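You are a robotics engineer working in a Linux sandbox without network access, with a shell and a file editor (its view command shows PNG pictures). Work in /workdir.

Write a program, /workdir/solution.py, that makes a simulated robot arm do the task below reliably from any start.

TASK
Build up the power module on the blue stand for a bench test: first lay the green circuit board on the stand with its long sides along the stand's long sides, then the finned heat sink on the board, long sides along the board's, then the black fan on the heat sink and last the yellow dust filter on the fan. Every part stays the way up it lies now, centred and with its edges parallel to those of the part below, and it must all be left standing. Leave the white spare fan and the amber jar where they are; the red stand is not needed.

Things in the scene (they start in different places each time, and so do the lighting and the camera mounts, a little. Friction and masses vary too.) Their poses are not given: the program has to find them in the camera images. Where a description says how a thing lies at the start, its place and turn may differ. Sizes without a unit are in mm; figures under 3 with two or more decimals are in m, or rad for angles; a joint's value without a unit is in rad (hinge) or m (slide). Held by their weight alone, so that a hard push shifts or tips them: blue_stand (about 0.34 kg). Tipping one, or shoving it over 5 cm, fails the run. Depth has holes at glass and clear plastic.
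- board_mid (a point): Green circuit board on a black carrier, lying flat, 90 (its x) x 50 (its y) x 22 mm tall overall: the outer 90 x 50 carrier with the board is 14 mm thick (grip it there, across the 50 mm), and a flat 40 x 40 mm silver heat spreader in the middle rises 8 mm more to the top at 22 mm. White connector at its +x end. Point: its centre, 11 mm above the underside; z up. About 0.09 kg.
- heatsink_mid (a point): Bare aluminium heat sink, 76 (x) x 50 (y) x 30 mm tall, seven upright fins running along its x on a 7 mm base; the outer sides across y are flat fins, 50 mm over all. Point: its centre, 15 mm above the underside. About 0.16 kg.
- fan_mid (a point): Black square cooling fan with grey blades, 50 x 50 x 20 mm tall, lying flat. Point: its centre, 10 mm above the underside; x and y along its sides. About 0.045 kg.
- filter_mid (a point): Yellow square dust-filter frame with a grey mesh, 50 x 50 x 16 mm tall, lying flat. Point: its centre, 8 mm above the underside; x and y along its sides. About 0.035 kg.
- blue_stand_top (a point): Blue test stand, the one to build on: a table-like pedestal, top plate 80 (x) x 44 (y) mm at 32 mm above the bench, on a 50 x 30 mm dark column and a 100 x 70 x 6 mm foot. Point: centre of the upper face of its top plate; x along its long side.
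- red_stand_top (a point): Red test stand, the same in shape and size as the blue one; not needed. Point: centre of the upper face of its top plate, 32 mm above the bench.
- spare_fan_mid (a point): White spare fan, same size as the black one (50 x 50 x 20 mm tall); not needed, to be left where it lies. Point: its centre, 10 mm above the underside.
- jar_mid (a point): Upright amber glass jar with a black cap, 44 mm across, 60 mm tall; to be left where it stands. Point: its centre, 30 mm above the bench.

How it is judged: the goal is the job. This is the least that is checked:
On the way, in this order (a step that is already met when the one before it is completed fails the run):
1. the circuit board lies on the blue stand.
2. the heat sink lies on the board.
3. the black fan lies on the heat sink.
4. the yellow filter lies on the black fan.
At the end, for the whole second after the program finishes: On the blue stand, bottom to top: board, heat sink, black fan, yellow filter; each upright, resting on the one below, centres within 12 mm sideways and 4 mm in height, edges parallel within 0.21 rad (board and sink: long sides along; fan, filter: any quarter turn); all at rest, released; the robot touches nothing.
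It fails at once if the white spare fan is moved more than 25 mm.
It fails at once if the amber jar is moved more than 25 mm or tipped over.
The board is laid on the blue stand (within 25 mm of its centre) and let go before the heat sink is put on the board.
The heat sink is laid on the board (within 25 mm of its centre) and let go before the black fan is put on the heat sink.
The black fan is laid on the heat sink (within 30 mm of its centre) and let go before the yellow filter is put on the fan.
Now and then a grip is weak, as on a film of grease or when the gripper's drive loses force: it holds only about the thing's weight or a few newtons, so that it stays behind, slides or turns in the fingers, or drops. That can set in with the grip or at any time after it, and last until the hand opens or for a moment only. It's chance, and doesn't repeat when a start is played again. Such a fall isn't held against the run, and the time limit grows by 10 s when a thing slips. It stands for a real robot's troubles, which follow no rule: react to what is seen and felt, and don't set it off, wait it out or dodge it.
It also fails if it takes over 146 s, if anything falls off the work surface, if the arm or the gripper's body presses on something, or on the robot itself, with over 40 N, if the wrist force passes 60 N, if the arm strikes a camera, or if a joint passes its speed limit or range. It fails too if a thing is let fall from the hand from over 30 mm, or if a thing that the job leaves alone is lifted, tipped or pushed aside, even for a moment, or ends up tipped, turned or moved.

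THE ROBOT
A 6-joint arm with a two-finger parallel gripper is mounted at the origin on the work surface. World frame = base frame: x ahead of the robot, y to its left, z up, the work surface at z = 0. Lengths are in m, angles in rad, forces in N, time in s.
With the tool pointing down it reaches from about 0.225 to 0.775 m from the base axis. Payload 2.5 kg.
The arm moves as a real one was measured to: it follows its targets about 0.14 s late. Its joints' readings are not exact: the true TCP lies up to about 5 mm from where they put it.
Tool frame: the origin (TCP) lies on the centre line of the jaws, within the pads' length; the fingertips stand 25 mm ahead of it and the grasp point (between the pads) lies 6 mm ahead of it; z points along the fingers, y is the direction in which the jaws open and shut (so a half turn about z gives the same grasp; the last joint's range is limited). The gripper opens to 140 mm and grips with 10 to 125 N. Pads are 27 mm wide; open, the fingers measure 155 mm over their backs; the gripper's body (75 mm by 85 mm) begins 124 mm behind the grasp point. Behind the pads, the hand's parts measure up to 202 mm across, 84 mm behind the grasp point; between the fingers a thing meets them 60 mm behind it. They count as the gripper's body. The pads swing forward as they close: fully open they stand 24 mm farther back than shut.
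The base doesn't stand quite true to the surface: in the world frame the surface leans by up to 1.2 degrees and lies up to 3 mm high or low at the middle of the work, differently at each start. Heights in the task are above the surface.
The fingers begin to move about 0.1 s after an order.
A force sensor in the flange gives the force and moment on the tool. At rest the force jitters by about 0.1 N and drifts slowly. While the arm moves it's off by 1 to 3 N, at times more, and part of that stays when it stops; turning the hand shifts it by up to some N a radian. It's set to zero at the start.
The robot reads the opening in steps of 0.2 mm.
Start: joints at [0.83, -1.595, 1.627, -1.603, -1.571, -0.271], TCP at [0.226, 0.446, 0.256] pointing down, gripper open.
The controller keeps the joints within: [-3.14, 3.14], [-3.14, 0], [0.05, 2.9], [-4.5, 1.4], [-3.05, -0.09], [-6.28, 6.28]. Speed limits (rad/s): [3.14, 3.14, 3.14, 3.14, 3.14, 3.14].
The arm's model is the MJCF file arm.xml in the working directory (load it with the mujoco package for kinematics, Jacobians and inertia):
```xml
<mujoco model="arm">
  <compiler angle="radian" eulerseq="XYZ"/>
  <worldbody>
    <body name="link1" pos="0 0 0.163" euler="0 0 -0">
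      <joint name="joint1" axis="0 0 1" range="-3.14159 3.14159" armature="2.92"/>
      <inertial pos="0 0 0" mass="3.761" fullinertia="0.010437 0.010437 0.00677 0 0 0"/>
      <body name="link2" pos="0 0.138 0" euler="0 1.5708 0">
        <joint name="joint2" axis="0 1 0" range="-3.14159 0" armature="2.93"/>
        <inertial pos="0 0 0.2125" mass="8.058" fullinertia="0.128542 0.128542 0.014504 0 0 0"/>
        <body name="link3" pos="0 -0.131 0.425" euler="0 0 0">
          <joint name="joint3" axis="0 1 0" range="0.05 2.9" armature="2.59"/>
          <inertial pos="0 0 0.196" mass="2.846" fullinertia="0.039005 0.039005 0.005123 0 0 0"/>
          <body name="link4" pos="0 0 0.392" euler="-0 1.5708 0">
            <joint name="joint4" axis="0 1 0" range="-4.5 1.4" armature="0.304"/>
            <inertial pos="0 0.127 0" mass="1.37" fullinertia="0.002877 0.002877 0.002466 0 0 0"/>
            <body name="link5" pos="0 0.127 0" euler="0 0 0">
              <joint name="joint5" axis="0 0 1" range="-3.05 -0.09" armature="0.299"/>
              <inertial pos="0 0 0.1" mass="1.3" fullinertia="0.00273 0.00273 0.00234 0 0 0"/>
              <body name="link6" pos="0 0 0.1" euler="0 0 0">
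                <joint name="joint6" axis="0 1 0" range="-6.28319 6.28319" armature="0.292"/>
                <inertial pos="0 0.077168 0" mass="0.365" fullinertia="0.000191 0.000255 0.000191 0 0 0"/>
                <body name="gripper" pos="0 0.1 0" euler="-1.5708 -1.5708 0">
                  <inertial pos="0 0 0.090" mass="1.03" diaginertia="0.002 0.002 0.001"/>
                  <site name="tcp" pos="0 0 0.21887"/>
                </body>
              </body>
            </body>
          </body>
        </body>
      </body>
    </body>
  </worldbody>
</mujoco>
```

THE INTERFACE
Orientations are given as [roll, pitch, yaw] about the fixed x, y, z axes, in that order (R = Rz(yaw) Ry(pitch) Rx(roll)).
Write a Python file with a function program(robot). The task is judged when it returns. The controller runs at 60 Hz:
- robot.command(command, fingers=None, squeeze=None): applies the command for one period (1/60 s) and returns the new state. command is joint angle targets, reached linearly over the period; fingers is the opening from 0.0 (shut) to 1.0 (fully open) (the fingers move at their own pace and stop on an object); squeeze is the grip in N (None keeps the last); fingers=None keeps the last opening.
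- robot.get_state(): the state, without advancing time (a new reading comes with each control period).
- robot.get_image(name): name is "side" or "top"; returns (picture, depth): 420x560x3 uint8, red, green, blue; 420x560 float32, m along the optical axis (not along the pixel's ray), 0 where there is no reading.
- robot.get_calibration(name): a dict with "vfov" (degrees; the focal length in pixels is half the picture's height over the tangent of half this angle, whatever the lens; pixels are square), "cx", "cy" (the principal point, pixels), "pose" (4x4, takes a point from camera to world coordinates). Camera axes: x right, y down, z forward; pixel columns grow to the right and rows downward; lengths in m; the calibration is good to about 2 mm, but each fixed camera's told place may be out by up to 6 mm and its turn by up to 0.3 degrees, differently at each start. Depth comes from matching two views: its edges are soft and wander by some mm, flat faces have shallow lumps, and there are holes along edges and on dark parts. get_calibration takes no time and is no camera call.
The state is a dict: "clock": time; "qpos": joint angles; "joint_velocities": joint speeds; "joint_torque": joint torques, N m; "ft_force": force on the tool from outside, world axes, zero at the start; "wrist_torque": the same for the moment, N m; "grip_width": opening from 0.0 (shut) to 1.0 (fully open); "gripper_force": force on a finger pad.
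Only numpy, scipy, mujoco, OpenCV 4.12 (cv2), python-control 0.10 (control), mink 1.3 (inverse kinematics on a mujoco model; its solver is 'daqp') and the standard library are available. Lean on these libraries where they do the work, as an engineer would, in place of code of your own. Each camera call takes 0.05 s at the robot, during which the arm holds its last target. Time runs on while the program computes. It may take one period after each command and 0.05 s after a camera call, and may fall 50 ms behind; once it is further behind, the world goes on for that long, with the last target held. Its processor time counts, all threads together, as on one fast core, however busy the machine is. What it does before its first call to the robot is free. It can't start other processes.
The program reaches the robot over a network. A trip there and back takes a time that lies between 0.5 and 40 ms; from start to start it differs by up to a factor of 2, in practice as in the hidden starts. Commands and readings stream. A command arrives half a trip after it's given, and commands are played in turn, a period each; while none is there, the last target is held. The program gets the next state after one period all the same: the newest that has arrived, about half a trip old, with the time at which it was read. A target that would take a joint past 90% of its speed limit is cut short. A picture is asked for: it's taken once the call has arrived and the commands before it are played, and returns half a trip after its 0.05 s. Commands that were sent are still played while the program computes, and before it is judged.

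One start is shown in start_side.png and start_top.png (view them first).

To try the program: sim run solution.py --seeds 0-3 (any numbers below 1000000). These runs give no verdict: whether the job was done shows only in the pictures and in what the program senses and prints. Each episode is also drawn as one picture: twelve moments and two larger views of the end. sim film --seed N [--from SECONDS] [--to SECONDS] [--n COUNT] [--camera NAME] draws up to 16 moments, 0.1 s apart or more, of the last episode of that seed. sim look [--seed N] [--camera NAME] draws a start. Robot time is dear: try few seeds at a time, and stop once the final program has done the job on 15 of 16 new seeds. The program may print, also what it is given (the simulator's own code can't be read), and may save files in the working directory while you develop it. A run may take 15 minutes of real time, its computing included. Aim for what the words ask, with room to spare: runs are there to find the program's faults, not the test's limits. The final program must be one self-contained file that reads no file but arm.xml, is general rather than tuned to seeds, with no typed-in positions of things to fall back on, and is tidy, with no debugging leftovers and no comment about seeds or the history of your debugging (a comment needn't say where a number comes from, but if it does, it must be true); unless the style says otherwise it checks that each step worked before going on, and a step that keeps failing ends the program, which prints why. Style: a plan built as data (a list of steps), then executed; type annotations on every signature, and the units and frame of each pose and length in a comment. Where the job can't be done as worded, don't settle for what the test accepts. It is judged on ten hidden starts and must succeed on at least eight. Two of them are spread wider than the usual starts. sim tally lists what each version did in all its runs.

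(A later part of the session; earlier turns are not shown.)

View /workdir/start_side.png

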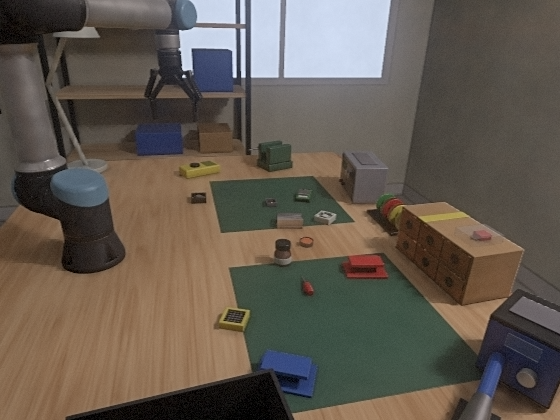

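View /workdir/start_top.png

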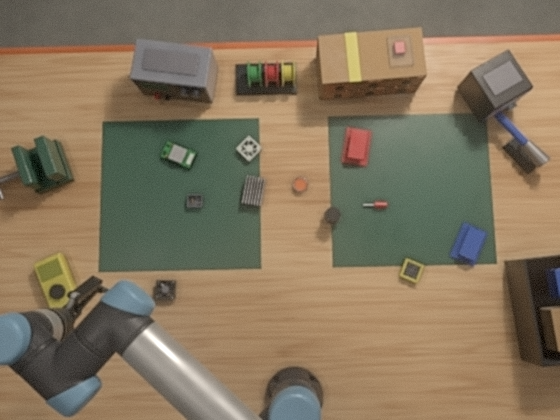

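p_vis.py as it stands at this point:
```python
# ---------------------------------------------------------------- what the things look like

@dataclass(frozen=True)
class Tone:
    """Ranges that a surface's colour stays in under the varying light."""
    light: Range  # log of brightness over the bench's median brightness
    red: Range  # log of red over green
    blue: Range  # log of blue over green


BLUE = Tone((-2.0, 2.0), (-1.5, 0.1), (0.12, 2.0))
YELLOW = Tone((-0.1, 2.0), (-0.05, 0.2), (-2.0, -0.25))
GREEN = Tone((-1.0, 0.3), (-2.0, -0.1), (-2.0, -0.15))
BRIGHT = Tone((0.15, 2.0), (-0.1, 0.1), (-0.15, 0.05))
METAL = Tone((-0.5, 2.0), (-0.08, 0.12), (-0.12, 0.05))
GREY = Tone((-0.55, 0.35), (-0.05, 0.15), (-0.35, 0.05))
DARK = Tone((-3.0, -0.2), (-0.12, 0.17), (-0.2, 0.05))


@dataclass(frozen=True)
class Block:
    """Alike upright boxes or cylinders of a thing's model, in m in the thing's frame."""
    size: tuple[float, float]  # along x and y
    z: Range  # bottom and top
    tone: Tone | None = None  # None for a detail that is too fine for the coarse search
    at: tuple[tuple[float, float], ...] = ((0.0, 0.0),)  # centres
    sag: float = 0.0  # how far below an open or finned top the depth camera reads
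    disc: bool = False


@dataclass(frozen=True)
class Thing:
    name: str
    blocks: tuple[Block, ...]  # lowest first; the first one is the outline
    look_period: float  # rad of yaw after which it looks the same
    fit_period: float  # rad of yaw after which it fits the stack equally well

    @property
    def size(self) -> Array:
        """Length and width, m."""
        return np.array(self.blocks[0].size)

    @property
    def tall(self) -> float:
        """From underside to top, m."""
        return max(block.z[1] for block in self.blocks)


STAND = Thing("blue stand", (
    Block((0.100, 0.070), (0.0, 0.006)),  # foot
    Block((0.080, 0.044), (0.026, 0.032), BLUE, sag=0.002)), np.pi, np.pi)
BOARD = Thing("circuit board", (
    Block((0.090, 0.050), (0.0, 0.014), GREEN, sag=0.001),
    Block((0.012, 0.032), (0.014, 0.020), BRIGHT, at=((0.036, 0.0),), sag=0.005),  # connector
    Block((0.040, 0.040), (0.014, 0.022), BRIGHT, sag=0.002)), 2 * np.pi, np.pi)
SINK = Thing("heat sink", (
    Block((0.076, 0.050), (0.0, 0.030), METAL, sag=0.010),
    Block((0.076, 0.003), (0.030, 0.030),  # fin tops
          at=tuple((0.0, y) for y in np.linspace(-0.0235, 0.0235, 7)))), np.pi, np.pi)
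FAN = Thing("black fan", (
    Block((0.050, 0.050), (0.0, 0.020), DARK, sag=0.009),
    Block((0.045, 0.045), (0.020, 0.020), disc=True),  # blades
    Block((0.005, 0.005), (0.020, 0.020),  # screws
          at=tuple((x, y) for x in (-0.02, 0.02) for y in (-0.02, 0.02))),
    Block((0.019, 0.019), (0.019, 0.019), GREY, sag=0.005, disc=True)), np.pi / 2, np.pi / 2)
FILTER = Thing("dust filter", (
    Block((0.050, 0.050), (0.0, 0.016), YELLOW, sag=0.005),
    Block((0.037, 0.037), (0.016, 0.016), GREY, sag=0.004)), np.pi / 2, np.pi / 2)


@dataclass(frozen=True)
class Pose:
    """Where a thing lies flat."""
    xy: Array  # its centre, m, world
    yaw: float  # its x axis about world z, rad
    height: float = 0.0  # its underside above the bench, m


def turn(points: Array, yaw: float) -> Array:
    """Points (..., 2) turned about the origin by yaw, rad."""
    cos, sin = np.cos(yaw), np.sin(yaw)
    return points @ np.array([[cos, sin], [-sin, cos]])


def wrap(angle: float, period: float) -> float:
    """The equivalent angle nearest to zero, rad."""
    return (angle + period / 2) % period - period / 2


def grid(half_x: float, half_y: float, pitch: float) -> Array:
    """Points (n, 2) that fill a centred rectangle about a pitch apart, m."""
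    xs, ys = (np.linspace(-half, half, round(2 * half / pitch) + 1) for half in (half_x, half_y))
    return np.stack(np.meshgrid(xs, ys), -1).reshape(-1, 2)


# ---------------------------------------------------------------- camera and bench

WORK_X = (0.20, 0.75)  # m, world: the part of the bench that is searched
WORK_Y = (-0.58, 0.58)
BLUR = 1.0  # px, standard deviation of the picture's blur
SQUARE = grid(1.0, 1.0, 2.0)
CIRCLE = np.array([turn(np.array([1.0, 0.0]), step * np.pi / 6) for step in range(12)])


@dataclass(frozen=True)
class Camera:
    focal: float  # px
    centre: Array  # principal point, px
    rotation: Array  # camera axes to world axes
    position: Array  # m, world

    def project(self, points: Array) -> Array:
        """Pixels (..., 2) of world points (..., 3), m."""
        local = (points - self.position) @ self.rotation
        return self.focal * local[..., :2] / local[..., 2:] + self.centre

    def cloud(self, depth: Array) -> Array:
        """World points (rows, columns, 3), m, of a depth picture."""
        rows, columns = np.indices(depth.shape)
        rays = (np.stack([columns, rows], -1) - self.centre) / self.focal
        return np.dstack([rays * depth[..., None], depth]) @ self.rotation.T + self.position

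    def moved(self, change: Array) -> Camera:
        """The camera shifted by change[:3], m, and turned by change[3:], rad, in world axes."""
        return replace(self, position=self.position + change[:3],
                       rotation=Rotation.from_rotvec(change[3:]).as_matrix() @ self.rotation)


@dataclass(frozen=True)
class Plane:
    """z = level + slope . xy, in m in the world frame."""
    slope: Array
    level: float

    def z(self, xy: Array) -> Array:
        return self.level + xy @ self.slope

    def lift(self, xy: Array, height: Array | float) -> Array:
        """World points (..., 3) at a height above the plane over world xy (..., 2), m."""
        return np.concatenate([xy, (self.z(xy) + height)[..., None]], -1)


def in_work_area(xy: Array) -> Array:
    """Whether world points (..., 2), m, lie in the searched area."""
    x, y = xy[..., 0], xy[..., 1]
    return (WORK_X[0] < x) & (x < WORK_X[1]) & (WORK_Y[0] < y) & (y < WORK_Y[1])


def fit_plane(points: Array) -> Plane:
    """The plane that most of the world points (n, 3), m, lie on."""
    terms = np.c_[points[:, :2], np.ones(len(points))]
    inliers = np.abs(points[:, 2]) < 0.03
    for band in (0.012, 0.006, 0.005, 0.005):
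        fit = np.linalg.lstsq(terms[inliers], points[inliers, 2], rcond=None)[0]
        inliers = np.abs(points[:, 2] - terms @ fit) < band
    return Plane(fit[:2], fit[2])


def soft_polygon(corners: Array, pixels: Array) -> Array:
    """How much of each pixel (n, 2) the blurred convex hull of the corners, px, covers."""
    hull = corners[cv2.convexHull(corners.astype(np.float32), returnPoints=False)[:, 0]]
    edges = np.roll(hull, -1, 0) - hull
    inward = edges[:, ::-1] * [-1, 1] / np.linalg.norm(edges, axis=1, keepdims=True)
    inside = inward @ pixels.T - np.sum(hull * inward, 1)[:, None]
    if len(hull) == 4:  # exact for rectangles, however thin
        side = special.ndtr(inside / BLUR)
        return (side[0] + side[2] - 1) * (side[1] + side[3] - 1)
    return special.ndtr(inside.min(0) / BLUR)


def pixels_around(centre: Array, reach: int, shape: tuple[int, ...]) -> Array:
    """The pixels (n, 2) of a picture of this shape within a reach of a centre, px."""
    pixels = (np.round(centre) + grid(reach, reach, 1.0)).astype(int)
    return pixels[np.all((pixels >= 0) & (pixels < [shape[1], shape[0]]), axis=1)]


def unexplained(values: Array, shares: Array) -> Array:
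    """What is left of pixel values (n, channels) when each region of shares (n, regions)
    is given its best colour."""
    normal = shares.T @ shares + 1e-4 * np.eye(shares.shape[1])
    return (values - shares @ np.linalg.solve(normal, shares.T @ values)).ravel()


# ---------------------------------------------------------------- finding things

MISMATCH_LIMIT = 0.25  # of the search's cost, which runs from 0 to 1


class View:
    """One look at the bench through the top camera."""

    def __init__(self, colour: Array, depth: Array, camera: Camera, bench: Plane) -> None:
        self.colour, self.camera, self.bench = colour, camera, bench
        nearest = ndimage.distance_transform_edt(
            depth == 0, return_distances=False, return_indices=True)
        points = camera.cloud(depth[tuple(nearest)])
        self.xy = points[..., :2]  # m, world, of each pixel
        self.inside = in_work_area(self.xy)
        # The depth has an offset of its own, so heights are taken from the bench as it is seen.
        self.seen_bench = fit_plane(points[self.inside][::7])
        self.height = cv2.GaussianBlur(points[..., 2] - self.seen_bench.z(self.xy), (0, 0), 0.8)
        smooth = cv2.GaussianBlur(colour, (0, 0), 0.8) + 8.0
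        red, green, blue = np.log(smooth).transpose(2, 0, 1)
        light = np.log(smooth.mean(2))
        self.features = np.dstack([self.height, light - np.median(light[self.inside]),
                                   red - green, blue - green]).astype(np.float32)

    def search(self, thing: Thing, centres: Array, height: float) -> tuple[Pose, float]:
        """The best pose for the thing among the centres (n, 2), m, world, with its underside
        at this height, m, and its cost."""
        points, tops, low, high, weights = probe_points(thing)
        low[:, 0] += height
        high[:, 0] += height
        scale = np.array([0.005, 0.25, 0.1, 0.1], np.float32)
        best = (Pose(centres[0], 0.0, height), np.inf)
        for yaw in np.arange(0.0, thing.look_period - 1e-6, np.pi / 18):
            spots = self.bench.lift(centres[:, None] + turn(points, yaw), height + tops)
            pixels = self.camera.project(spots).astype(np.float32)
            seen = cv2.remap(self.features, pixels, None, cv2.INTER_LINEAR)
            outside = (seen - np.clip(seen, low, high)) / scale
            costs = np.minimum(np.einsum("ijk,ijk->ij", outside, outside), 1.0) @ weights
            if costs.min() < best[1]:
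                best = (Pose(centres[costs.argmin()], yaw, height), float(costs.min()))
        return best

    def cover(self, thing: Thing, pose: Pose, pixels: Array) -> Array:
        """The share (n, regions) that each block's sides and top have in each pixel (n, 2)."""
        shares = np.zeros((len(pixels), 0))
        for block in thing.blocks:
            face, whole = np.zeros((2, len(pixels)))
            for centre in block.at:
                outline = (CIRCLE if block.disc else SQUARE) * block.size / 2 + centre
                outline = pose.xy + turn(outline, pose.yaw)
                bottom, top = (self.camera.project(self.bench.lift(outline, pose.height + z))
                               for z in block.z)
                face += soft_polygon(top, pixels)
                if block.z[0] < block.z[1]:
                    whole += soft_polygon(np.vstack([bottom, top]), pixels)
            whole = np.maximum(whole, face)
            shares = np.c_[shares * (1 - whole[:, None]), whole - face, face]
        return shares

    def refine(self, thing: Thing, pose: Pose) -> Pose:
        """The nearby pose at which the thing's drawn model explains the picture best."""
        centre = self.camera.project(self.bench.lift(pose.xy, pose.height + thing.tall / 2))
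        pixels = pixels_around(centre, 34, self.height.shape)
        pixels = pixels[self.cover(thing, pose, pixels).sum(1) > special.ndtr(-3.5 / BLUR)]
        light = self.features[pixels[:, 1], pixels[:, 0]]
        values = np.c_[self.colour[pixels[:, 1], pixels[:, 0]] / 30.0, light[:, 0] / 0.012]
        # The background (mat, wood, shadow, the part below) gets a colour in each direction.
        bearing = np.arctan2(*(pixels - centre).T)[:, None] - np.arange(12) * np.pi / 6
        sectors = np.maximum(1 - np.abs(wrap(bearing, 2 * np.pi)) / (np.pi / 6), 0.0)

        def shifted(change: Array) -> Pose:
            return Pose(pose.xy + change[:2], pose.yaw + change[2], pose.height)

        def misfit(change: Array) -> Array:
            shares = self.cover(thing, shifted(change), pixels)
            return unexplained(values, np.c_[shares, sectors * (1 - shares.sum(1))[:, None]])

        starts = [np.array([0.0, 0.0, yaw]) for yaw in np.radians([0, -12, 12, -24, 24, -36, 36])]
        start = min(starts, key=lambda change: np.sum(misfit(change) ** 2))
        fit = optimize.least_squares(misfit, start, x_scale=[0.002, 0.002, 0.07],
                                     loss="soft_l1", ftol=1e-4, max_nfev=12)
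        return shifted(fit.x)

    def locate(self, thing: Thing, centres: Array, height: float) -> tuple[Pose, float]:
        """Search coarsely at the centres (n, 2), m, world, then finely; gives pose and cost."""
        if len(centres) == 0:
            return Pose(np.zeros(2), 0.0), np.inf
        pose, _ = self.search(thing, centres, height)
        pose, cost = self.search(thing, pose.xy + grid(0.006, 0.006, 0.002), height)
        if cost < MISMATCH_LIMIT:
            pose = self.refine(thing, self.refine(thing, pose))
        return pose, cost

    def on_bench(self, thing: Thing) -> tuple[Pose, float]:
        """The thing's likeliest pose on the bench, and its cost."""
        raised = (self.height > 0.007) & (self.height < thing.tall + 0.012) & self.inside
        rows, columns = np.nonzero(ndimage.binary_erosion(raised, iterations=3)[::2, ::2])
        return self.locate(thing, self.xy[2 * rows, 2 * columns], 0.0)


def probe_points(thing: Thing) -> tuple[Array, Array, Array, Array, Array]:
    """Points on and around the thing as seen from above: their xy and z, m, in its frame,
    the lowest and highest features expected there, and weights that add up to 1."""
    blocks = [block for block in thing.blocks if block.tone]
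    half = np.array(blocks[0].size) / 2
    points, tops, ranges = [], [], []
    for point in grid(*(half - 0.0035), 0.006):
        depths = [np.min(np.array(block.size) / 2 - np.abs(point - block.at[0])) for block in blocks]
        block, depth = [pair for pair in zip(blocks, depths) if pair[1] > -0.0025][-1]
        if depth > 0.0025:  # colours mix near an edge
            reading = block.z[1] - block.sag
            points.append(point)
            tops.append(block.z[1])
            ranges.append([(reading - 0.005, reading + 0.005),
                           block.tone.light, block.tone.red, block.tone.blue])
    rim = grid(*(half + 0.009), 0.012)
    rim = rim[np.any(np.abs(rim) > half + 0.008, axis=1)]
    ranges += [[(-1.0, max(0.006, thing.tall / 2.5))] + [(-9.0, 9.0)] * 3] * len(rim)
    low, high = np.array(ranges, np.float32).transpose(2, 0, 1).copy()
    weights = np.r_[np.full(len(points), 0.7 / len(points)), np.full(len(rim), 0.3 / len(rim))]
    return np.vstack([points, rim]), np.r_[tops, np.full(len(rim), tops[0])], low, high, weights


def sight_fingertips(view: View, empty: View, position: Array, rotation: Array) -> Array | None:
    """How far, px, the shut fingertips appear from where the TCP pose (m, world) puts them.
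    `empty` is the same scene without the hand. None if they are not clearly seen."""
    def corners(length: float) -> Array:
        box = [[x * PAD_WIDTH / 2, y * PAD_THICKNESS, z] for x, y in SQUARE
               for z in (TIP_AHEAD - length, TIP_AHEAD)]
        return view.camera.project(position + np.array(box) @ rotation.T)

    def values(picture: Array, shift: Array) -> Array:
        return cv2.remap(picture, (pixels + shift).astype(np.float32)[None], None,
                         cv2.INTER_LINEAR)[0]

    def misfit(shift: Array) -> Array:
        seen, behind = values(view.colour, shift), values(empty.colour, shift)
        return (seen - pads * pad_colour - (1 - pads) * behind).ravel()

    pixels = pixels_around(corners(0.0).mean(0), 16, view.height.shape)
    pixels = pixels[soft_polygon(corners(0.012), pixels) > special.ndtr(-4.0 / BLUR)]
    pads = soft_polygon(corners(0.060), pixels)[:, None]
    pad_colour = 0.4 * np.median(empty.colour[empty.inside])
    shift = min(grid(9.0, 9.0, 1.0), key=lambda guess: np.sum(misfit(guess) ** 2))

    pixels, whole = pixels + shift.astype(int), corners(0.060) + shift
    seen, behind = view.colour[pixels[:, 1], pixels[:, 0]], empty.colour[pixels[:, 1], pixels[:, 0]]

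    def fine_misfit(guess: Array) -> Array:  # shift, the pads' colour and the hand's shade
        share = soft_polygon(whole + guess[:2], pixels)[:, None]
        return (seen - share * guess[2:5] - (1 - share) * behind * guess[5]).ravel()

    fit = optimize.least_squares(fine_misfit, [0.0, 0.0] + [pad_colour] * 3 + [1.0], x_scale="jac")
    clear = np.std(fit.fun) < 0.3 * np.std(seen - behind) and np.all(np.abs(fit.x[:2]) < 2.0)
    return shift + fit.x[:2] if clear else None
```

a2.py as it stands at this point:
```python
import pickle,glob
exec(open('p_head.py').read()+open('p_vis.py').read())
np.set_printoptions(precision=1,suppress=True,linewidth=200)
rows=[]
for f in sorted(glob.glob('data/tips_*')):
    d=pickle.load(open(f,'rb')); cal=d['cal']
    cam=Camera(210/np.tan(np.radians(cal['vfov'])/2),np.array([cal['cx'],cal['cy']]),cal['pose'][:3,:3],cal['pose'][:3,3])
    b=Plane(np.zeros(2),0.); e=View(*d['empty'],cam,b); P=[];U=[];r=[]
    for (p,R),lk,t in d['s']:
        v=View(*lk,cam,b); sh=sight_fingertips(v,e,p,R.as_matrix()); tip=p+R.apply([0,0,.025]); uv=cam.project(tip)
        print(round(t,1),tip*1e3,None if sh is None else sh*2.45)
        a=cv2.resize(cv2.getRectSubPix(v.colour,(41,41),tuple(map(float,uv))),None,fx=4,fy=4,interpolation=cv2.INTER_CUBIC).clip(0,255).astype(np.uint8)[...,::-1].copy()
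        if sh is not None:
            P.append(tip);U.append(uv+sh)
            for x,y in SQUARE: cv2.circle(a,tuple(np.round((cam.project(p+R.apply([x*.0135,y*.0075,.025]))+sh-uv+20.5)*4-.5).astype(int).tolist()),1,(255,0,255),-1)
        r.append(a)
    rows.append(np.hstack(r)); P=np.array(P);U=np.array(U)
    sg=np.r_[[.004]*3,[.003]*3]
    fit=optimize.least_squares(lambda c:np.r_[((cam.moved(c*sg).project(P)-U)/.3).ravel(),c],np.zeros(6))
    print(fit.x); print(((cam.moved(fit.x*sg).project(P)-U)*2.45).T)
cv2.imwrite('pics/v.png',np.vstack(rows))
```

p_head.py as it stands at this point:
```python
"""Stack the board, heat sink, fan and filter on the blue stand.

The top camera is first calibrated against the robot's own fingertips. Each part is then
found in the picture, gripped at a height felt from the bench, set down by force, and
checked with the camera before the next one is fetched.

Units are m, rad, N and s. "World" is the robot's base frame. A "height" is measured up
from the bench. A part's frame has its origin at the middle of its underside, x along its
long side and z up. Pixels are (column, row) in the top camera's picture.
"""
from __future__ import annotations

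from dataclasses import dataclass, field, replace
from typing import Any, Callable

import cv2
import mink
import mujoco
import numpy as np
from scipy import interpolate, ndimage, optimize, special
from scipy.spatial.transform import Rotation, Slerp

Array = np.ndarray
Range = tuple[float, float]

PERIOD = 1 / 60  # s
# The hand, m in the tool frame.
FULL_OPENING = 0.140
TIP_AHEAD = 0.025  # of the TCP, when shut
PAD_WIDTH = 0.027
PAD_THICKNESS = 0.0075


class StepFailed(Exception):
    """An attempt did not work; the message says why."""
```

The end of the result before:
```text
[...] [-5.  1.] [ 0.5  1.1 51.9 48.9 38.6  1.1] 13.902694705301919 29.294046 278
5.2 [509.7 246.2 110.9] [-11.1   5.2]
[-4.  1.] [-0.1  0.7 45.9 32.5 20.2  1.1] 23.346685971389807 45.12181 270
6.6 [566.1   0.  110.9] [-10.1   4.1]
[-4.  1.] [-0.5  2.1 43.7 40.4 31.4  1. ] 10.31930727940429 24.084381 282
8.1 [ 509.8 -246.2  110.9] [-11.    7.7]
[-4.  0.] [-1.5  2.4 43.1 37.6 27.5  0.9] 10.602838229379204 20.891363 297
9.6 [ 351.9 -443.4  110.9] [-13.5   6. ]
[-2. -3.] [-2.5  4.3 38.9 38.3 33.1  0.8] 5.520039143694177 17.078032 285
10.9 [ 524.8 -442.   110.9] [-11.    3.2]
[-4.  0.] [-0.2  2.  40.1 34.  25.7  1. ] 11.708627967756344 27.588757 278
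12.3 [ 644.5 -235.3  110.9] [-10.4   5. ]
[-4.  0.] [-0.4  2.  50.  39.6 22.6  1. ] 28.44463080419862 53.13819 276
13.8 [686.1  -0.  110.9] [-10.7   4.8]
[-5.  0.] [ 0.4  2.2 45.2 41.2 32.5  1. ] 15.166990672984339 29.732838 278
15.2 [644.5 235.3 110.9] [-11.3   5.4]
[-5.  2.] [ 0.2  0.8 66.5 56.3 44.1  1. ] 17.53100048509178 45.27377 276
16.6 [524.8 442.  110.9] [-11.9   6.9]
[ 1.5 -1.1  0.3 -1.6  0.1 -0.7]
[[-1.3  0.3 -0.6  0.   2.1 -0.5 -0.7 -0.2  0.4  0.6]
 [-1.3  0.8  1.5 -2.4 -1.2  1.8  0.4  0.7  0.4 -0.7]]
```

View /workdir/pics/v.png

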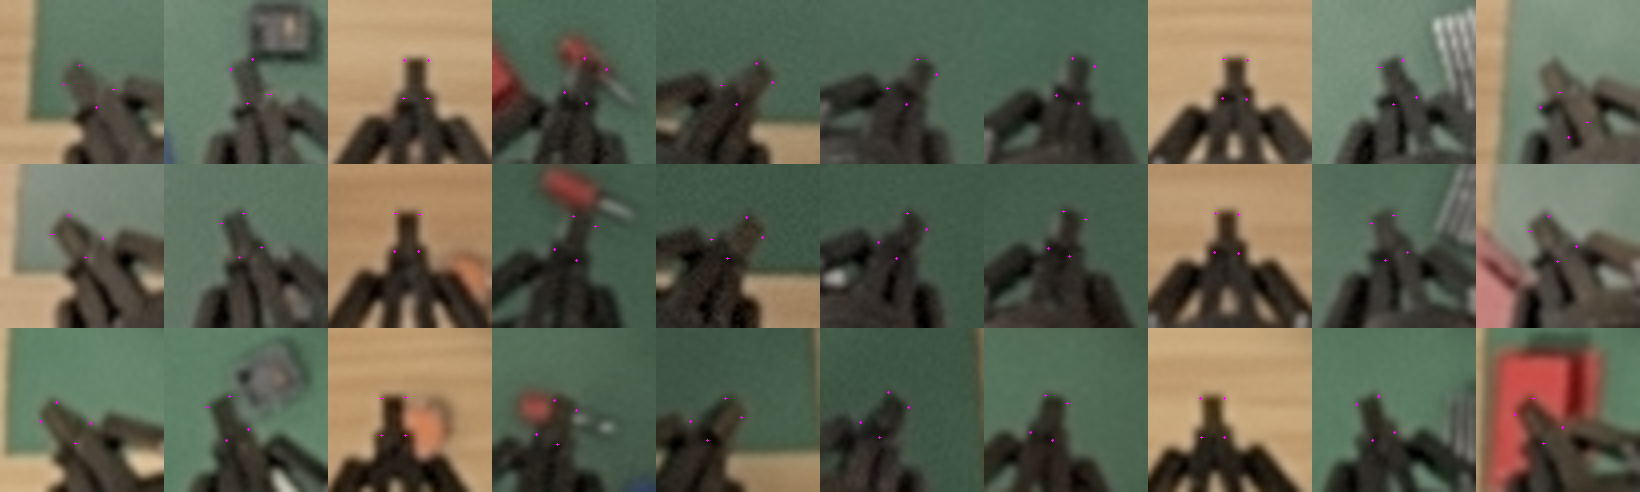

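```bash
cd /workdir; python - <<'E'
s=open('p_vis.py').read()
a=s.index('def sight_fingertips')
s=s[:a]+'''def sight_fingertips(view: View, empty: View, position: Array, rotation: Rotation) -> Array | None:
    """How far, px, the shut fingertips appear from where the TCP pose (m, world) puts them.
    `empty` is the same scene without the hand. None if they are not clearly seen."""
    section = SQUARE * [PAD_WIDTH / 2, PAD_THICKNESS]
    front, back = (view.camera.project(position + rotation.apply(np.c_[section, np.full(4, z)]))
                   for z in (TIP_AHEAD, TIP_AHEAD - 0.060))
    outline = np.vstack([front, back])
    ahead = front.mean(0) - back.mean(0)
    ahead /= np.linalg.norm(ahead)
    # Only the ends of the pads are used: farther back the fingers widen.
    window = pixels_around(front.mean(0), 18, view.height.shape)
    window = window[(soft_polygon(outline, window) > special.ndtr(-4.0 / BLUR))
                    & (window @ ahead > np.max(front @ ahead) - 6.5)]

    def misfit(shift: Array, start: Array) -> Array:
        """Of dark pads before the known background, with the window moved by whole pixels."""
        columns, rows = (window + start.astype(int)).T
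        seen, behind = view.colour[rows, columns], empty.colour[rows, columns]
        pads = soft_polygon(outline + shift - start, window)
        left = unexplained(seen - (1 - pads[:, None]) * behind, pads[:, None])
        contrast = np.sum(pads[:, None] * (behind - seen)) / (3 * np.sum(pads))
        return left / max(contrast, 1.0)

    start = min(grid(9.0, 9.0, 1.0), key=lambda shift: np.sum(misfit(shift, shift) ** 2))
    fit = optimize.least_squares(lambda change: misfit(start + change, start), np.zeros(2))
    clear = np.sqrt(np.mean(fit.fun ** 2)) < 0.2 and np.all(np.abs(fit.x) < 1.5)
    return start + fit.x if clear else None


'''
open('p_vis.py','w').write(s)
E
sed -i 's/R.as_matrix())/R)/' a2.py
sed "s/^exec(.*/src=open('p_head.py').read()+open('p_vis.py').read(); exec(src.replace('    return start + fit.x if clear else None','    print(start,fit.x,np.std(fit.fun).round(3),end=\" \"); return start+fit.x'))/" a2.py > a2d.py; python a2d.py
```

View /workdir/pics/v.png

```text
[1. 0.] [0.3 0.3] 0.25 3.7 [351.9 443.4 110.9] [3.2 0.9]
[ 2. -1.] [-0.5  0.3] 0.221 5.2 [509.7 246.2 110.9] [ 3.7 -1.7]
[ 1. -1.] [0.4 0.3] 0.197 6.6 [566.1   0.  110.9] [ 3.4 -1.8]
[0. 7.] [-0.3  0.1] 0.324 8.1 [ 509.8 -246.2  110.9] [-0.7 17.4]
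[ 3. -1.] [-0.1  0.6] 0.222 9.6 [ 351.9 -443.4  110.9] [ 7. -1.]
[ 3. -1.] [-0.2  0.4] 0.275 10.9 [ 524.8 -442.   110.9] [ 6.9 -1.4]
[ 3. -1.] [-0.6  0.5] 0.364 12.3 [ 644.5 -235.3  110.9] [ 5.9 -1.3]
[ 1. -1.] [0.3 0.3] 0.214 13.8 [686.1  -0.  110.9] [ 3.1 -1.7]
[1. 0.] [ 0.1 -0.4] 0.198 15.2 [644.5 235.3 110.9] [ 2.7 -1. ]
[1. 0.] [ 0.  -0.1] 0.196 16.6 [524.8 442.  110.9] [ 2.6 -0.2]
[ 0.9 -0.2 -1.   0.9  0.5  1. ]
[[ -1.1  -0.9   0.3   5.2  -2.   -1.4  -1.1   0.8   0.4  -0.1]
 [ -0.6   2.    2.4 -15.9   3.7   3.3   2.1   1.9   0.9  -0. ]]
[-1. -3.] [-0.2  0.2] 0.188 3.7 [351.9 443.4 110.9] [-3.  -6.8]
[-1. -3.] [-0.1 -0. ] 0.218 5.2 [509.7 246.2 110.9] [-2.8 -7.5]
[-1. -3.] [ 0.4 -0.2] 0.229 6.6 [566.1   0.  110.9] [-1.4 -7.8]
[-2.  3.] [ 1.4 -2.6] 0.349 8.1 [ 509.8 -246.2  110.9] [-1.5  0.9]
[-5.  9.] [-0.2  1.2] 0.313 9.6 [ 351.9 -443.4  110.9] [-12.8  25. ]
[ 0. -2.] [ 0.3 -0.6] 0.344 10.9 [ 524.8 -442.   110.9] [ 0.7 -6.4]
[-2.  3.] [-0.3  0.6] 0.379 12.3 [ 644.5 -235.3  110.9] [-5.5  8.7]
[-1. -3.] [ 0.2 -0.3] 0.221 13.8 [686.1  -0.  110.9] [-1.9 -8. ]
[-1. -3.] [-0. -0.] 0.343 15.2 [644.5 235.3 110.9] [-2.5 -7.4]
[-1. -3.] [-0.4  0.2] 0.184 16.6 [524.8 442.  110.9] [-3.5 -6.9]
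[ 2.1 -2.5 -0.2  0.4  2.4  6.4]
[[ -3.8  -1.5  -1.6  -2.    6.5  -3.3   4.6   1.1   0.7  -0.3]
 [ -3.    1.5   6.2   2.1 -17.8  12.9  -6.4   6.    1.4  -2.6]]
[-5.  2.] [0.6 0.4] 0.21 3.7 [351.9 443.4 110.9] [-10.9   5.8]
[-4.  2.] [-0.3  0.1] 0.301 5.2 [509.7 246.2 110.9] [-10.5   5.2]
[-4.  9.] [0.1 0.1] 0.467 6.6 [566.1   0.  110.9] [-9.6 22.4]
[-4.  2.] [-0.5  0.7] 0.224 8.1 [ 509.8 -246.2  110.9] [-11.    6.5]
[-5.  1.] [0.2 0.2] 0.248 9.6 [ 351.9 -443.4  110.9] [-11.9   2.9]
[-4.  1.] [-0.  -0.6] 0.241 10.9 [ 524.8 -442.   110.9] [-9.8  1.1]
[-4.  1.] [-0.2  0.4] 0.14 12.3 [ 644.5 -235.3  110.9] [-10.3   3.5]
[-4.  2.] [-0.3 -0.1] 0.217 13.8 [686.1  -0.  110.9] [-10.6   4.6]
[-5.  2.] [0.4 0. ] 0.214 15.2 [644.5 235.3 110.9] [-11.3   4.9]
[-5.  2.] [0.2 0.1] 0.202 16.6 [524.8 442.  110.9] [-11.8   5.1]
[ 1.  -1.2  0.2 -1.3 -0.5 -1. ]
[[  0.2  -0.   -0.9   0.3   1.1  -1.3  -0.6  -0.1   0.5   0.8]
 [  1.8   1.6 -16.2  -0.9   2.    4.1   2.1   1.6   1.7   2.2]]
```

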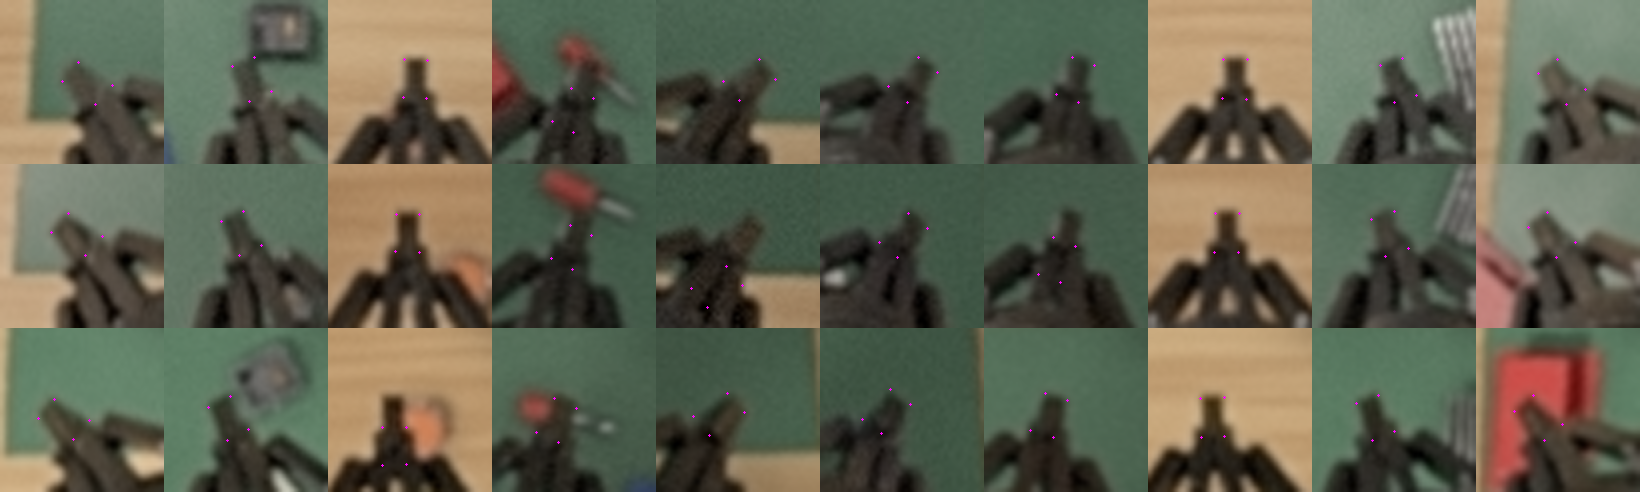

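```bash
cd /workdir; cat > a3.py <<'E'
import pickle,glob
exec(open('p_head.py').read()+open('p_vis.py').read())
rows=[]
for f in sorted(glob.glob('data/tips_*'))[1:]:
    d=pickle.load(open(f,'rb')); cal=d['cal']
    cam=Camera(210/np.tan(np.radians(cal['vfov'])/2),np.array([cal['cx'],cal['cy']]),cal['pose'][:3,:3],cal['pose'][:3,3])
    r=[]
    for (p,R),lk,t in d['s'][:8]:
        uv=cam.project(p+R.apply([0,0,.025])).round().astype(int); sl=np.s_[uv[1]-14:uv[1]+14,uv[0]-14:uv[0]+14]
        a=lk[0][sl]; b=d['empty'][0][sl]
        r.append(cv2.resize(np.vstack([a*1.3,a/b*180]).clip(0,255).astype(np.uint8)[...,::-1],None,fx=8,fy=8,interpolation=cv2.INTER_NEAREST))
        if abs(p[1])<.01: print((a/b)[...,1].round(2)[4:18,7:19])
    rows.append(np.hstack(r))
cv2.imwrite('pics/v.png',np.vstack(rows))
E
python a3.py | head -30
```

View /workdir/pics/v.png

```text
[[1.06 1.05 1.1  1.08 1.07 1.06 1.09 1.1  1.11 1.11 1.09 1.09]
 [1.04 1.09 1.08 1.08 0.95 0.96 1.   1.   0.96 0.99 1.05 1.1 ]
 [1.04 1.07 1.09 1.07 0.84 0.7  0.68 0.72 0.67 0.81 0.98 1.11]
 [1.08 1.09 1.11 1.05 0.72 0.41 0.36 0.35 0.37 0.67 1.   1.11]
 [1.08 1.09 1.1  1.05 0.7  0.33 0.23 0.26 0.33 0.62 1.01 1.1 ]
 [1.1  1.08 1.09 1.06 0.69 0.32 0.27 0.28 0.31 0.63 1.01 1.12]
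 [1.04 1.1  1.15 1.09 0.74 0.34 0.32 0.34 0.35 0.65 0.99 1.12]
 [1.09 1.07 1.11 1.05 0.73 0.39 0.34 0.35 0.36 0.65 1.02 1.15]
 [1.07 1.1  1.12 1.08 0.76 0.42 0.34 0.4  0.35 0.68 1.01 1.13]
 [1.09 1.1  1.1  1.06 0.76 0.41 0.36 0.41 0.38 0.62 0.94 1.09]
 [1.08 1.07 0.98 0.84 0.58 0.33 0.35 0.42 0.36 0.46 0.69 0.89]
 [1.08 0.98 0.79 0.58 0.37 0.32 0.36 0.4  0.33 0.33 0.4  0.58]
 [1.09 0.94 0.67 0.4  0.29 0.31 0.37 0.42 0.34 0.29 0.33 0.51]
 [1.07 0.88 0.59 0.28 0.29 0.28 0.29 0.38 0.4  0.31 0.29 0.53]]
[[1.07 1.09 1.08 1.06 1.   0.98 0.96 0.98 0.99 1.03 1.07 1.08]
 [1.09 1.05 1.07 0.96 0.79 0.67 0.66 0.66 0.76 0.93 1.06 1.08]
 [1.08 1.09 1.07 0.9  0.59 0.37 0.35 0.34 0.55 0.87 1.05 1.08]
 [1.07 1.1  1.07 0.9  0.57 0.31 0.25 0.3  0.52 0.87 1.05 1.1 ]
 [1.09 1.08 1.1  0.94 0.58 0.31 0.32 0.33 0.52 0.9  1.07 1.09]
 [1.09 1.11 1.1  0.96 0.63 0.33 0.31 0.34 0.52 0.88 1.08 1.14]
 [1.07 1.11 1.1  0.96 0.62 0.34 0.29 0.32 0.51 0.89 1.07 1.11]
 [1.09 1.13 1.09 0.94 0.6  0.33 0.27 0.31 0.49 0.82 1.04 1.1 ]
 [1.06 1.02 0.92 0.77 0.54 0.32 0.31 0.3  0.38 0.61 0.78 0.96]
 [1.04 0.88 0.7  0.55 0.39 0.39 0.39 0.33 0.34 0.34 0.48 0.75]
 [1.06 0.76 0.46 0.33 0.29 0.31 0.33 0.32 0.35 0.33 0.31 0.65]
 [1.07 0.71 0.34 0.14 0.14 0.16 0.24 0.32 0.31 0.27 0.25 0.63]
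 [1.09 0.73 0.33 0.2  0.21 0.23 0.18 0.28 0.33 0.28 0.28 0.62]
 [0.97 0.67 0.33 0.2  0.22 0.19 0.21 0.33 0.38 0.29 0.26 0.54]]
[[1.1  1.11 1.12 1.11 1.15 1.13 1.14 1.12 1.13 1.12 1.13 1.12]
 [1.14 1.16 1.12 1.11 1.14 1.15 1.13 1.14 1.13 1.12 1.11 1.13]
```

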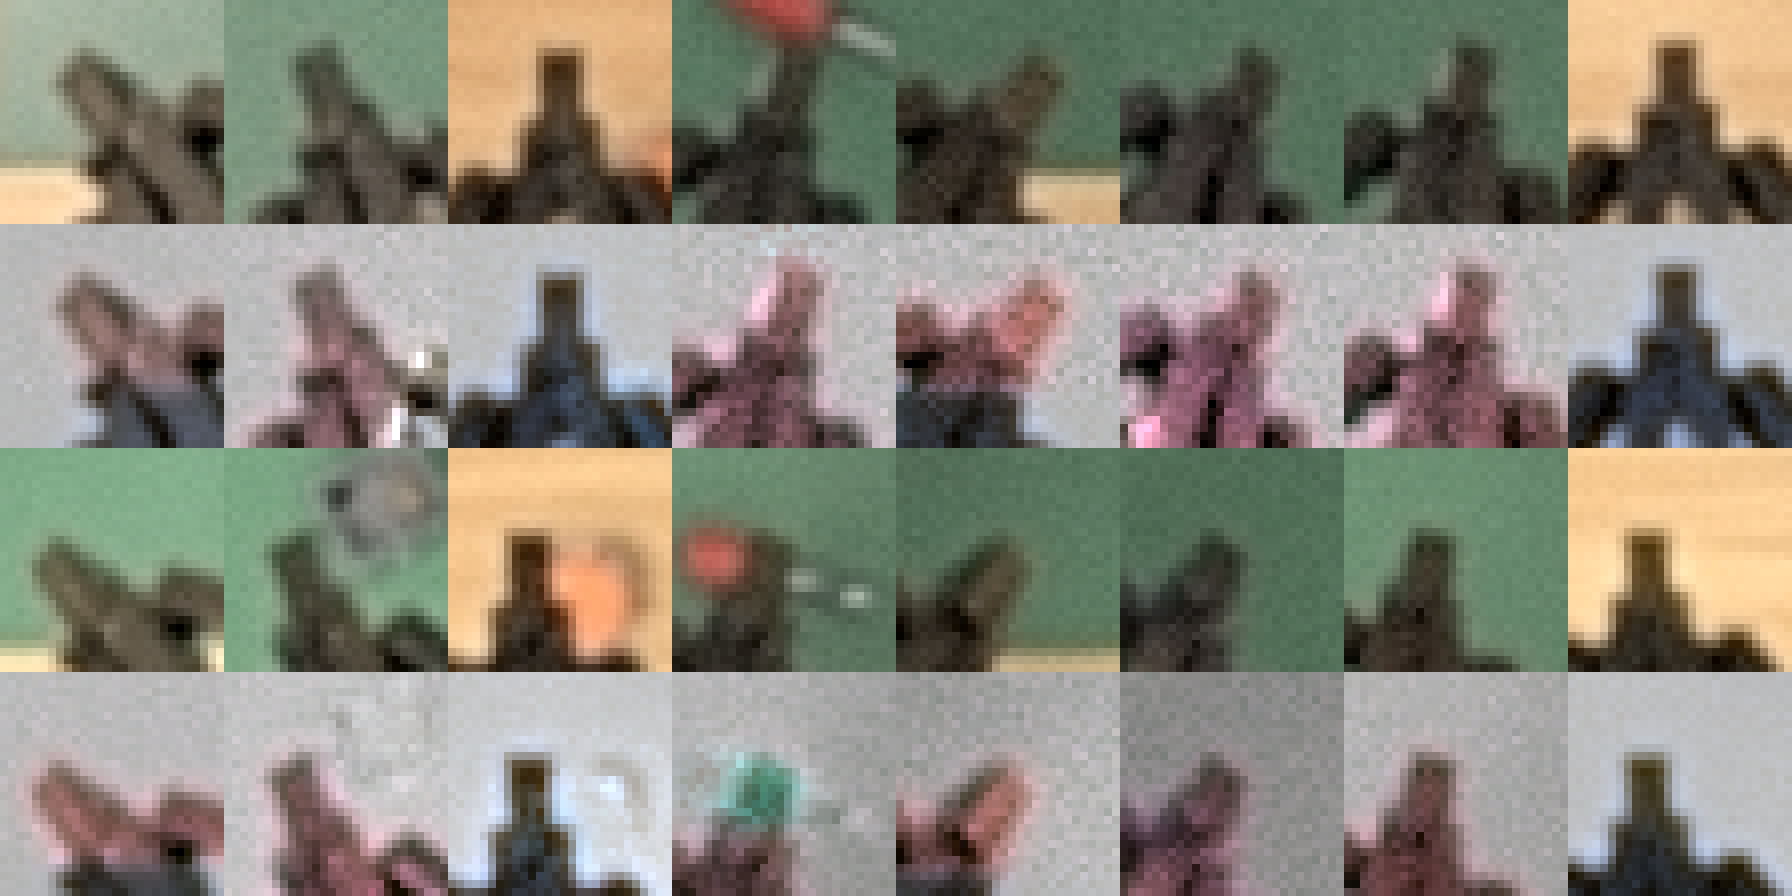

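```bash
cd /workdir; python - <<'E'
s=open('p_vis.py').read()
a=s.index('    def misfit(shift: Array, start: Array)')
s=s[:a]+'''    def misfit(shift: Array, start: Array) -> Array:
        """Of plain pads before the known background, as a share of the misfit without pads.
        The window moves with `start`, in whole pixels."""
        columns, rows = (window + start.astype(int)).T
        seen, behind = view.colour[rows, columns].reshape(-1, 1), empty.colour[rows, columns]
        pads = soft_polygon(outline + shift - start, window)[:, None]
        regions = np.c_[((1 - pads) * behind).ravel(), np.kron(pads, np.eye(3))]
        return unexplained(seen, regions) / np.linalg.norm(unexplained(seen, behind.reshape(-1, 1)))

    start = min(grid(9.0, 9.0, 1.0), key=lambda shift: np.sum(misfit(shift, shift) ** 2))
    fit = optimize.least_squares(lambda change: misfit(start + change, start), np.zeros(2))
    clear = np.linalg.norm(fit.fun) < 0.6 and np.all(np.abs(fit.x) < 1.5)
    return start + fit.x if clear else None


'''
s=s.replace("[PAD_WIDTH / 2, PAD_THICKNESS]","[PAD_WIDTH / 2, SHUT_PADS / 2]").replace("ahead) - 6.5)]","ahead) - 6.0)]")
s=s.replace("np.ravel()","np.ravel()").replace("view.colour[rows, columns].reshape(-1, 1), empty.colour[rows, columns]","view.colour[rows, columns].reshape(-1, 1), empty.colour[rows, columns]")
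open('p_vis.py','w').write(s)
s=open('p_head.py').read()
s=s.replace("PAD_THICKNESS = 0.0075\n","PAD_THICKNESS = 0.0075\nSHUT_PADS = 0.012  # both pads together, as thick as they appear in the picture\n")
open('p_head.py','w').write(s)
E
sed "s/^exec(.*/src=open('p_head.py').read()+open('p_vis.py').read(); exec(src.replace('    return start + fit.x if clear else None','    print(start,fit.x,np.linalg.norm(fit.fun).round(3),end=\" \"); return start+fit.x'))/" a2.py > a2d.py; python a2d.py;  OMP_NUM_THREADS=1 OPENBLAS_NUM_THREADS=1 python t_vis.py
```

```text
[1. 0.] [ 0.  -0.3] 0.284 3.7 [351.9 443.4 110.9] [ 2.5 -0.8]
[ 1. -1.] [0.6 0.1] 0.404 5.2 [509.7 246.2 110.9] [ 3.8 -2.1]
[ 1. -1.] [0.4 0. ] 0.134 6.6 [566.1   0.  110.9] [ 3.4 -2.4]
[ 3. -1.] [-0.2 -0.3] 0.438 8.1 [ 509.8 -246.2  110.9] [ 6.9 -3.1]
[ 3. -1.] [0.1 0.2] 0.291 9.6 [ 351.9 -443.4  110.9] [ 7.5 -2. ]
[ 3. -1.] [-0.  -0.2] 0.324 10.9 [ 524.8 -442.   110.9] [ 7.3 -2.8]
[ 2. -1.] [ 0.4 -0.3] 0.378 12.3 [ 644.5 -235.3  110.9] [ 6.  -3.1]
[ 1. -1.] [ 0.3 -0. ] 0.156 13.8 [686.1  -0.  110.9] [ 3.1 -2.5]
[ 1. -1.] [-0.1  0.2] 0.158 15.2 [644.5 235.3 110.9] [ 2.2 -2. ]
[ 1. -1.] [-0.1  0.4] 0.278 16.6 [524.8 442.  110.9] [ 2.1 -1.4]
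[-0.   0.3 -1.8  0.8  0.2 -0.5]
[[-0.  -0.7  0.8 -1.1 -0.  -0.2 -0.5  0.9  0.7  0.1]
 [ 0.2  0.5 -0.   0.6 -0.  -0.2 -0.2 -0.6 -0.3  0. ]]
[-1. -3.] [-0.4 -0.2] 0.288 3.7 [351.9 443.4 110.9] [-3.4 -7.9]
[-1. -3.] [-0.3 -0.6] 0.205 5.2 [509.7 246.2 110.9] [-3.2 -8.7]
[-1. -4.] [0.4 0.5] 0.161 6.6 [566.1   0.  110.9] [-1.6 -8.6]
[ 1. -4.] [-0.3  0. ] 0.437 8.1 [ 509.8 -246.2  110.9] [ 1.8 -9.7]
[ 1. -3.] [-0.3 -0.2] 0.388 9.6 [ 351.9 -443.4  110.9] [ 1.6 -7.9]
[ 1. -4.] [-0.5  0.6] 0.367 10.9 [ 524.8 -442.   110.9] [ 1.3 -8.4]
[ 0. -4.] [0.3 0.1] 0.443 12.3 [ 644.5 -235.3  110.9] [ 0.8 -9.4]
[-1. -4.] [0.2 0.4] 0.144 13.8 [686.1  -0.  110.9] [-2.  -8.9]
[-1. -4.] [-0.3  0.4] 0.269 15.2 [644.5 235.3 110.9] [-3.3 -8.9]
[-2. -4.] [0.5 0.7] 0.206 16.6 [524.8 442.  110.9] [-3.8 -8.1]
[-0.8 -0.4 -2.2  0.1  1.1 -0.3]
[[-0.3  0.6  0.4 -1.5 -0.1  0.2 -0.6  0.7  0.6 -0. ]
 [ 0.5  0.4 -0.2  1.  -0.1 -0.5  0.  -0.6 -0.2 -0.2]]
[-5.  2.] [ 0.2 -0.3] 0.246 3.7 [351.9 443.4 110.9] [-11.8   4.2]
[-5.  1.] [0.5 0.5] 0.223 5.2 [509.7 246.2 110.9] [-11.    3.8]
[-4.  1.] [-0.2  0.4] 0.201 6.6 [566.1   0.  110.9] [-10.2   3.4]
[-4.  2.] [-0.3 -0.2] 0.331 8.1 [ 509.8 -246.2  110.9] [-10.4   4.5]
[-5.  1.] [ 0.3 -0.2] 0.451 9.6 [ 351.9 -443.4  110.9] [-11.5   2. ]
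[-4.  1.] [-0.4  0.1] 0.262 10.9 [ 524.8 -442.   110.9] [-10.7   2.7]
[-4.  1.] [-0.3  0.4] 0.218 12.3 [ 644.5 -235.3  110.9] [-10.5   3.4]
[-4.  2.] [-0.4 -0.5] 0.141 13.8 [686.1  -0.  110.9] [-10.7   3.6]
[-5.  1.] [0.3 0.6] 0.179 15.2 [644.5 235.3 110.9] [-11.4   3.9]
[-5.  2.] [ 0.  -0.4] 0.266 16.6 [524.8 442.  110.9] [-12.2   4. ]
[ 0.5 -1.  -0.2 -1.6 -0.4 -0.6]
[[ 0.1 -0.  -0.5 -0.2  0.6 -0.4 -0.3 -0.   0.3  0.5]
 [ 0.3  0.   0.  -1.2  1.   0.4 -0.1 -0.2 -0.3  0. ]]
0 view 0.07 | 0.07/0.44 0.15s | 0.00/0.44 0.21s | 0.08/0.32 0.16s | 0.00/0.14 0.08s | 0.02/0.28 0.05s
1 view 0.04 | 0.04/0.44 0.14s | 0.03/0.31 0.21s | 0.00/0.27 0.16s | 0.02/0.39 0.10s | 0.00/0.31 0.06s
2 view 0.04 | 0.06/0.46 0.14s | 0.12/0.44 0.24s | 0.03/0.29 0.16s | 0.00/0.48 0.08s | 0.01/0.31 0.05s
3 view 0.05 | 0.09/0.44 0.13s | 0.04/0.32 0.23s | 0.02/0.28 0.15s | 0.00/0.49 0.09s | 0.00/0.34 0.05s
4 view 0.05 | 0.05/0.43 0.13s | 0.00/0.33 0.22s | 0.02/0.33 0.17s | 0.01/0.38 0.08s | 0.00/0.22 0.05s
5 view 0.03 | 0.05/0.41 0.13s | 0.00/0.39 0.21s | 0.01/0.27 0.16s | 0.00/0.32 0.08s | 0.02/0.30 0.05s
6 view 0.04 | 0.07/0.47 0.13s | 0.02/0.33 0.18s | 0.01/0.31 0.16s | 0.03/0.40 0.08s | 0.00/0.31 0.05s
7 view 0.05 | 0.12/0.49 0.12s | 0.00/0.38 0.21s | 0.04/0.30 0.16s | 0.01/0.44 0.08s | 0.01/0.30 0.05s
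8 view 0.05 | 0.10/0.44 0.12s | 0.04/0.55 0.19s | 0.02/0.23 0.16s | 0.01/0.46 0.08s | 0.02/0.32 0.05s
9 view 0.04 | 0.09/0.48 0.13s | 0.01/0.36 0.21s | 0.01/0.29 0.16s | 0.01/0.40 0.08s | 0.00/0.32 0.05s
10 view 0.04 | 0.15/0.50 0.13s | 0.01/0.34 0.21s | 0.07/0.25 0.15s | 0.00/0.48 0.08s | 0.01/0.23 0.05s
11 view 0.04 | 0.07/0.46 0.13s | 0.04/0.33 0.21s | 0.02/0.33 0.20s | 0.01/0.46 0.09s | 0.04/0.30 0.04s
12 view 0.05 | 0.08/0.44 0.13s | 0.00/0.44 0.20s | 0.22/0.32 0.18s | 0.00/0.49 0.07s | 0.03/0.36 0.05s
13 view 0.04 | 0.08/0.47 0.14s | 0.09/0.37 0.20s | 0.05/0.30 0.16s | 0.01/0.42 0.08s | 0.01/0.31 0.05s
14 view 0.04 | 0.04/0.41 0.13s | 0.01/0.34 0.21s | 0.04/0.31 0.17s | 0.00/0.40 0.08s | 0.00/0.34 0.05s
15 view 0.04 | 0.05/0.43 0.13s | 0.07/0.39 0.20s | 0.08/0.33 0.15s | 0.00/0.43 0.09s | 0.01/0.25 0.05s
16 view 0.04 | 0.06/0.44 0.17s | 0.02/0.33 0.21s | 0.00/0.24 0.16s | 0.00/0.45 0.08s | 0.01/0.28 0.05s
17 view 0.04 | 0.04/0.40 0.14s | 0.05/0.29 0.21s | 0.01/0.27 0.17s | 0.00/0.43 0.09s | 0.01/0.20 0.05s
18 view 0.05 | 0.12/0.51 0.14s | 0.00/0.41 0.20s | 0.05/0.32 0.16s | 0.03/0.31 0.09s | 0.01/0.31 0.05s
19 view 0.05 | 0.12/0.50 0.15s | 0.05/0.45 0.25s | 0.00/0.27 0.17s | 0.00/0.43 0.11s | 0.00/0.28 0.06s
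```

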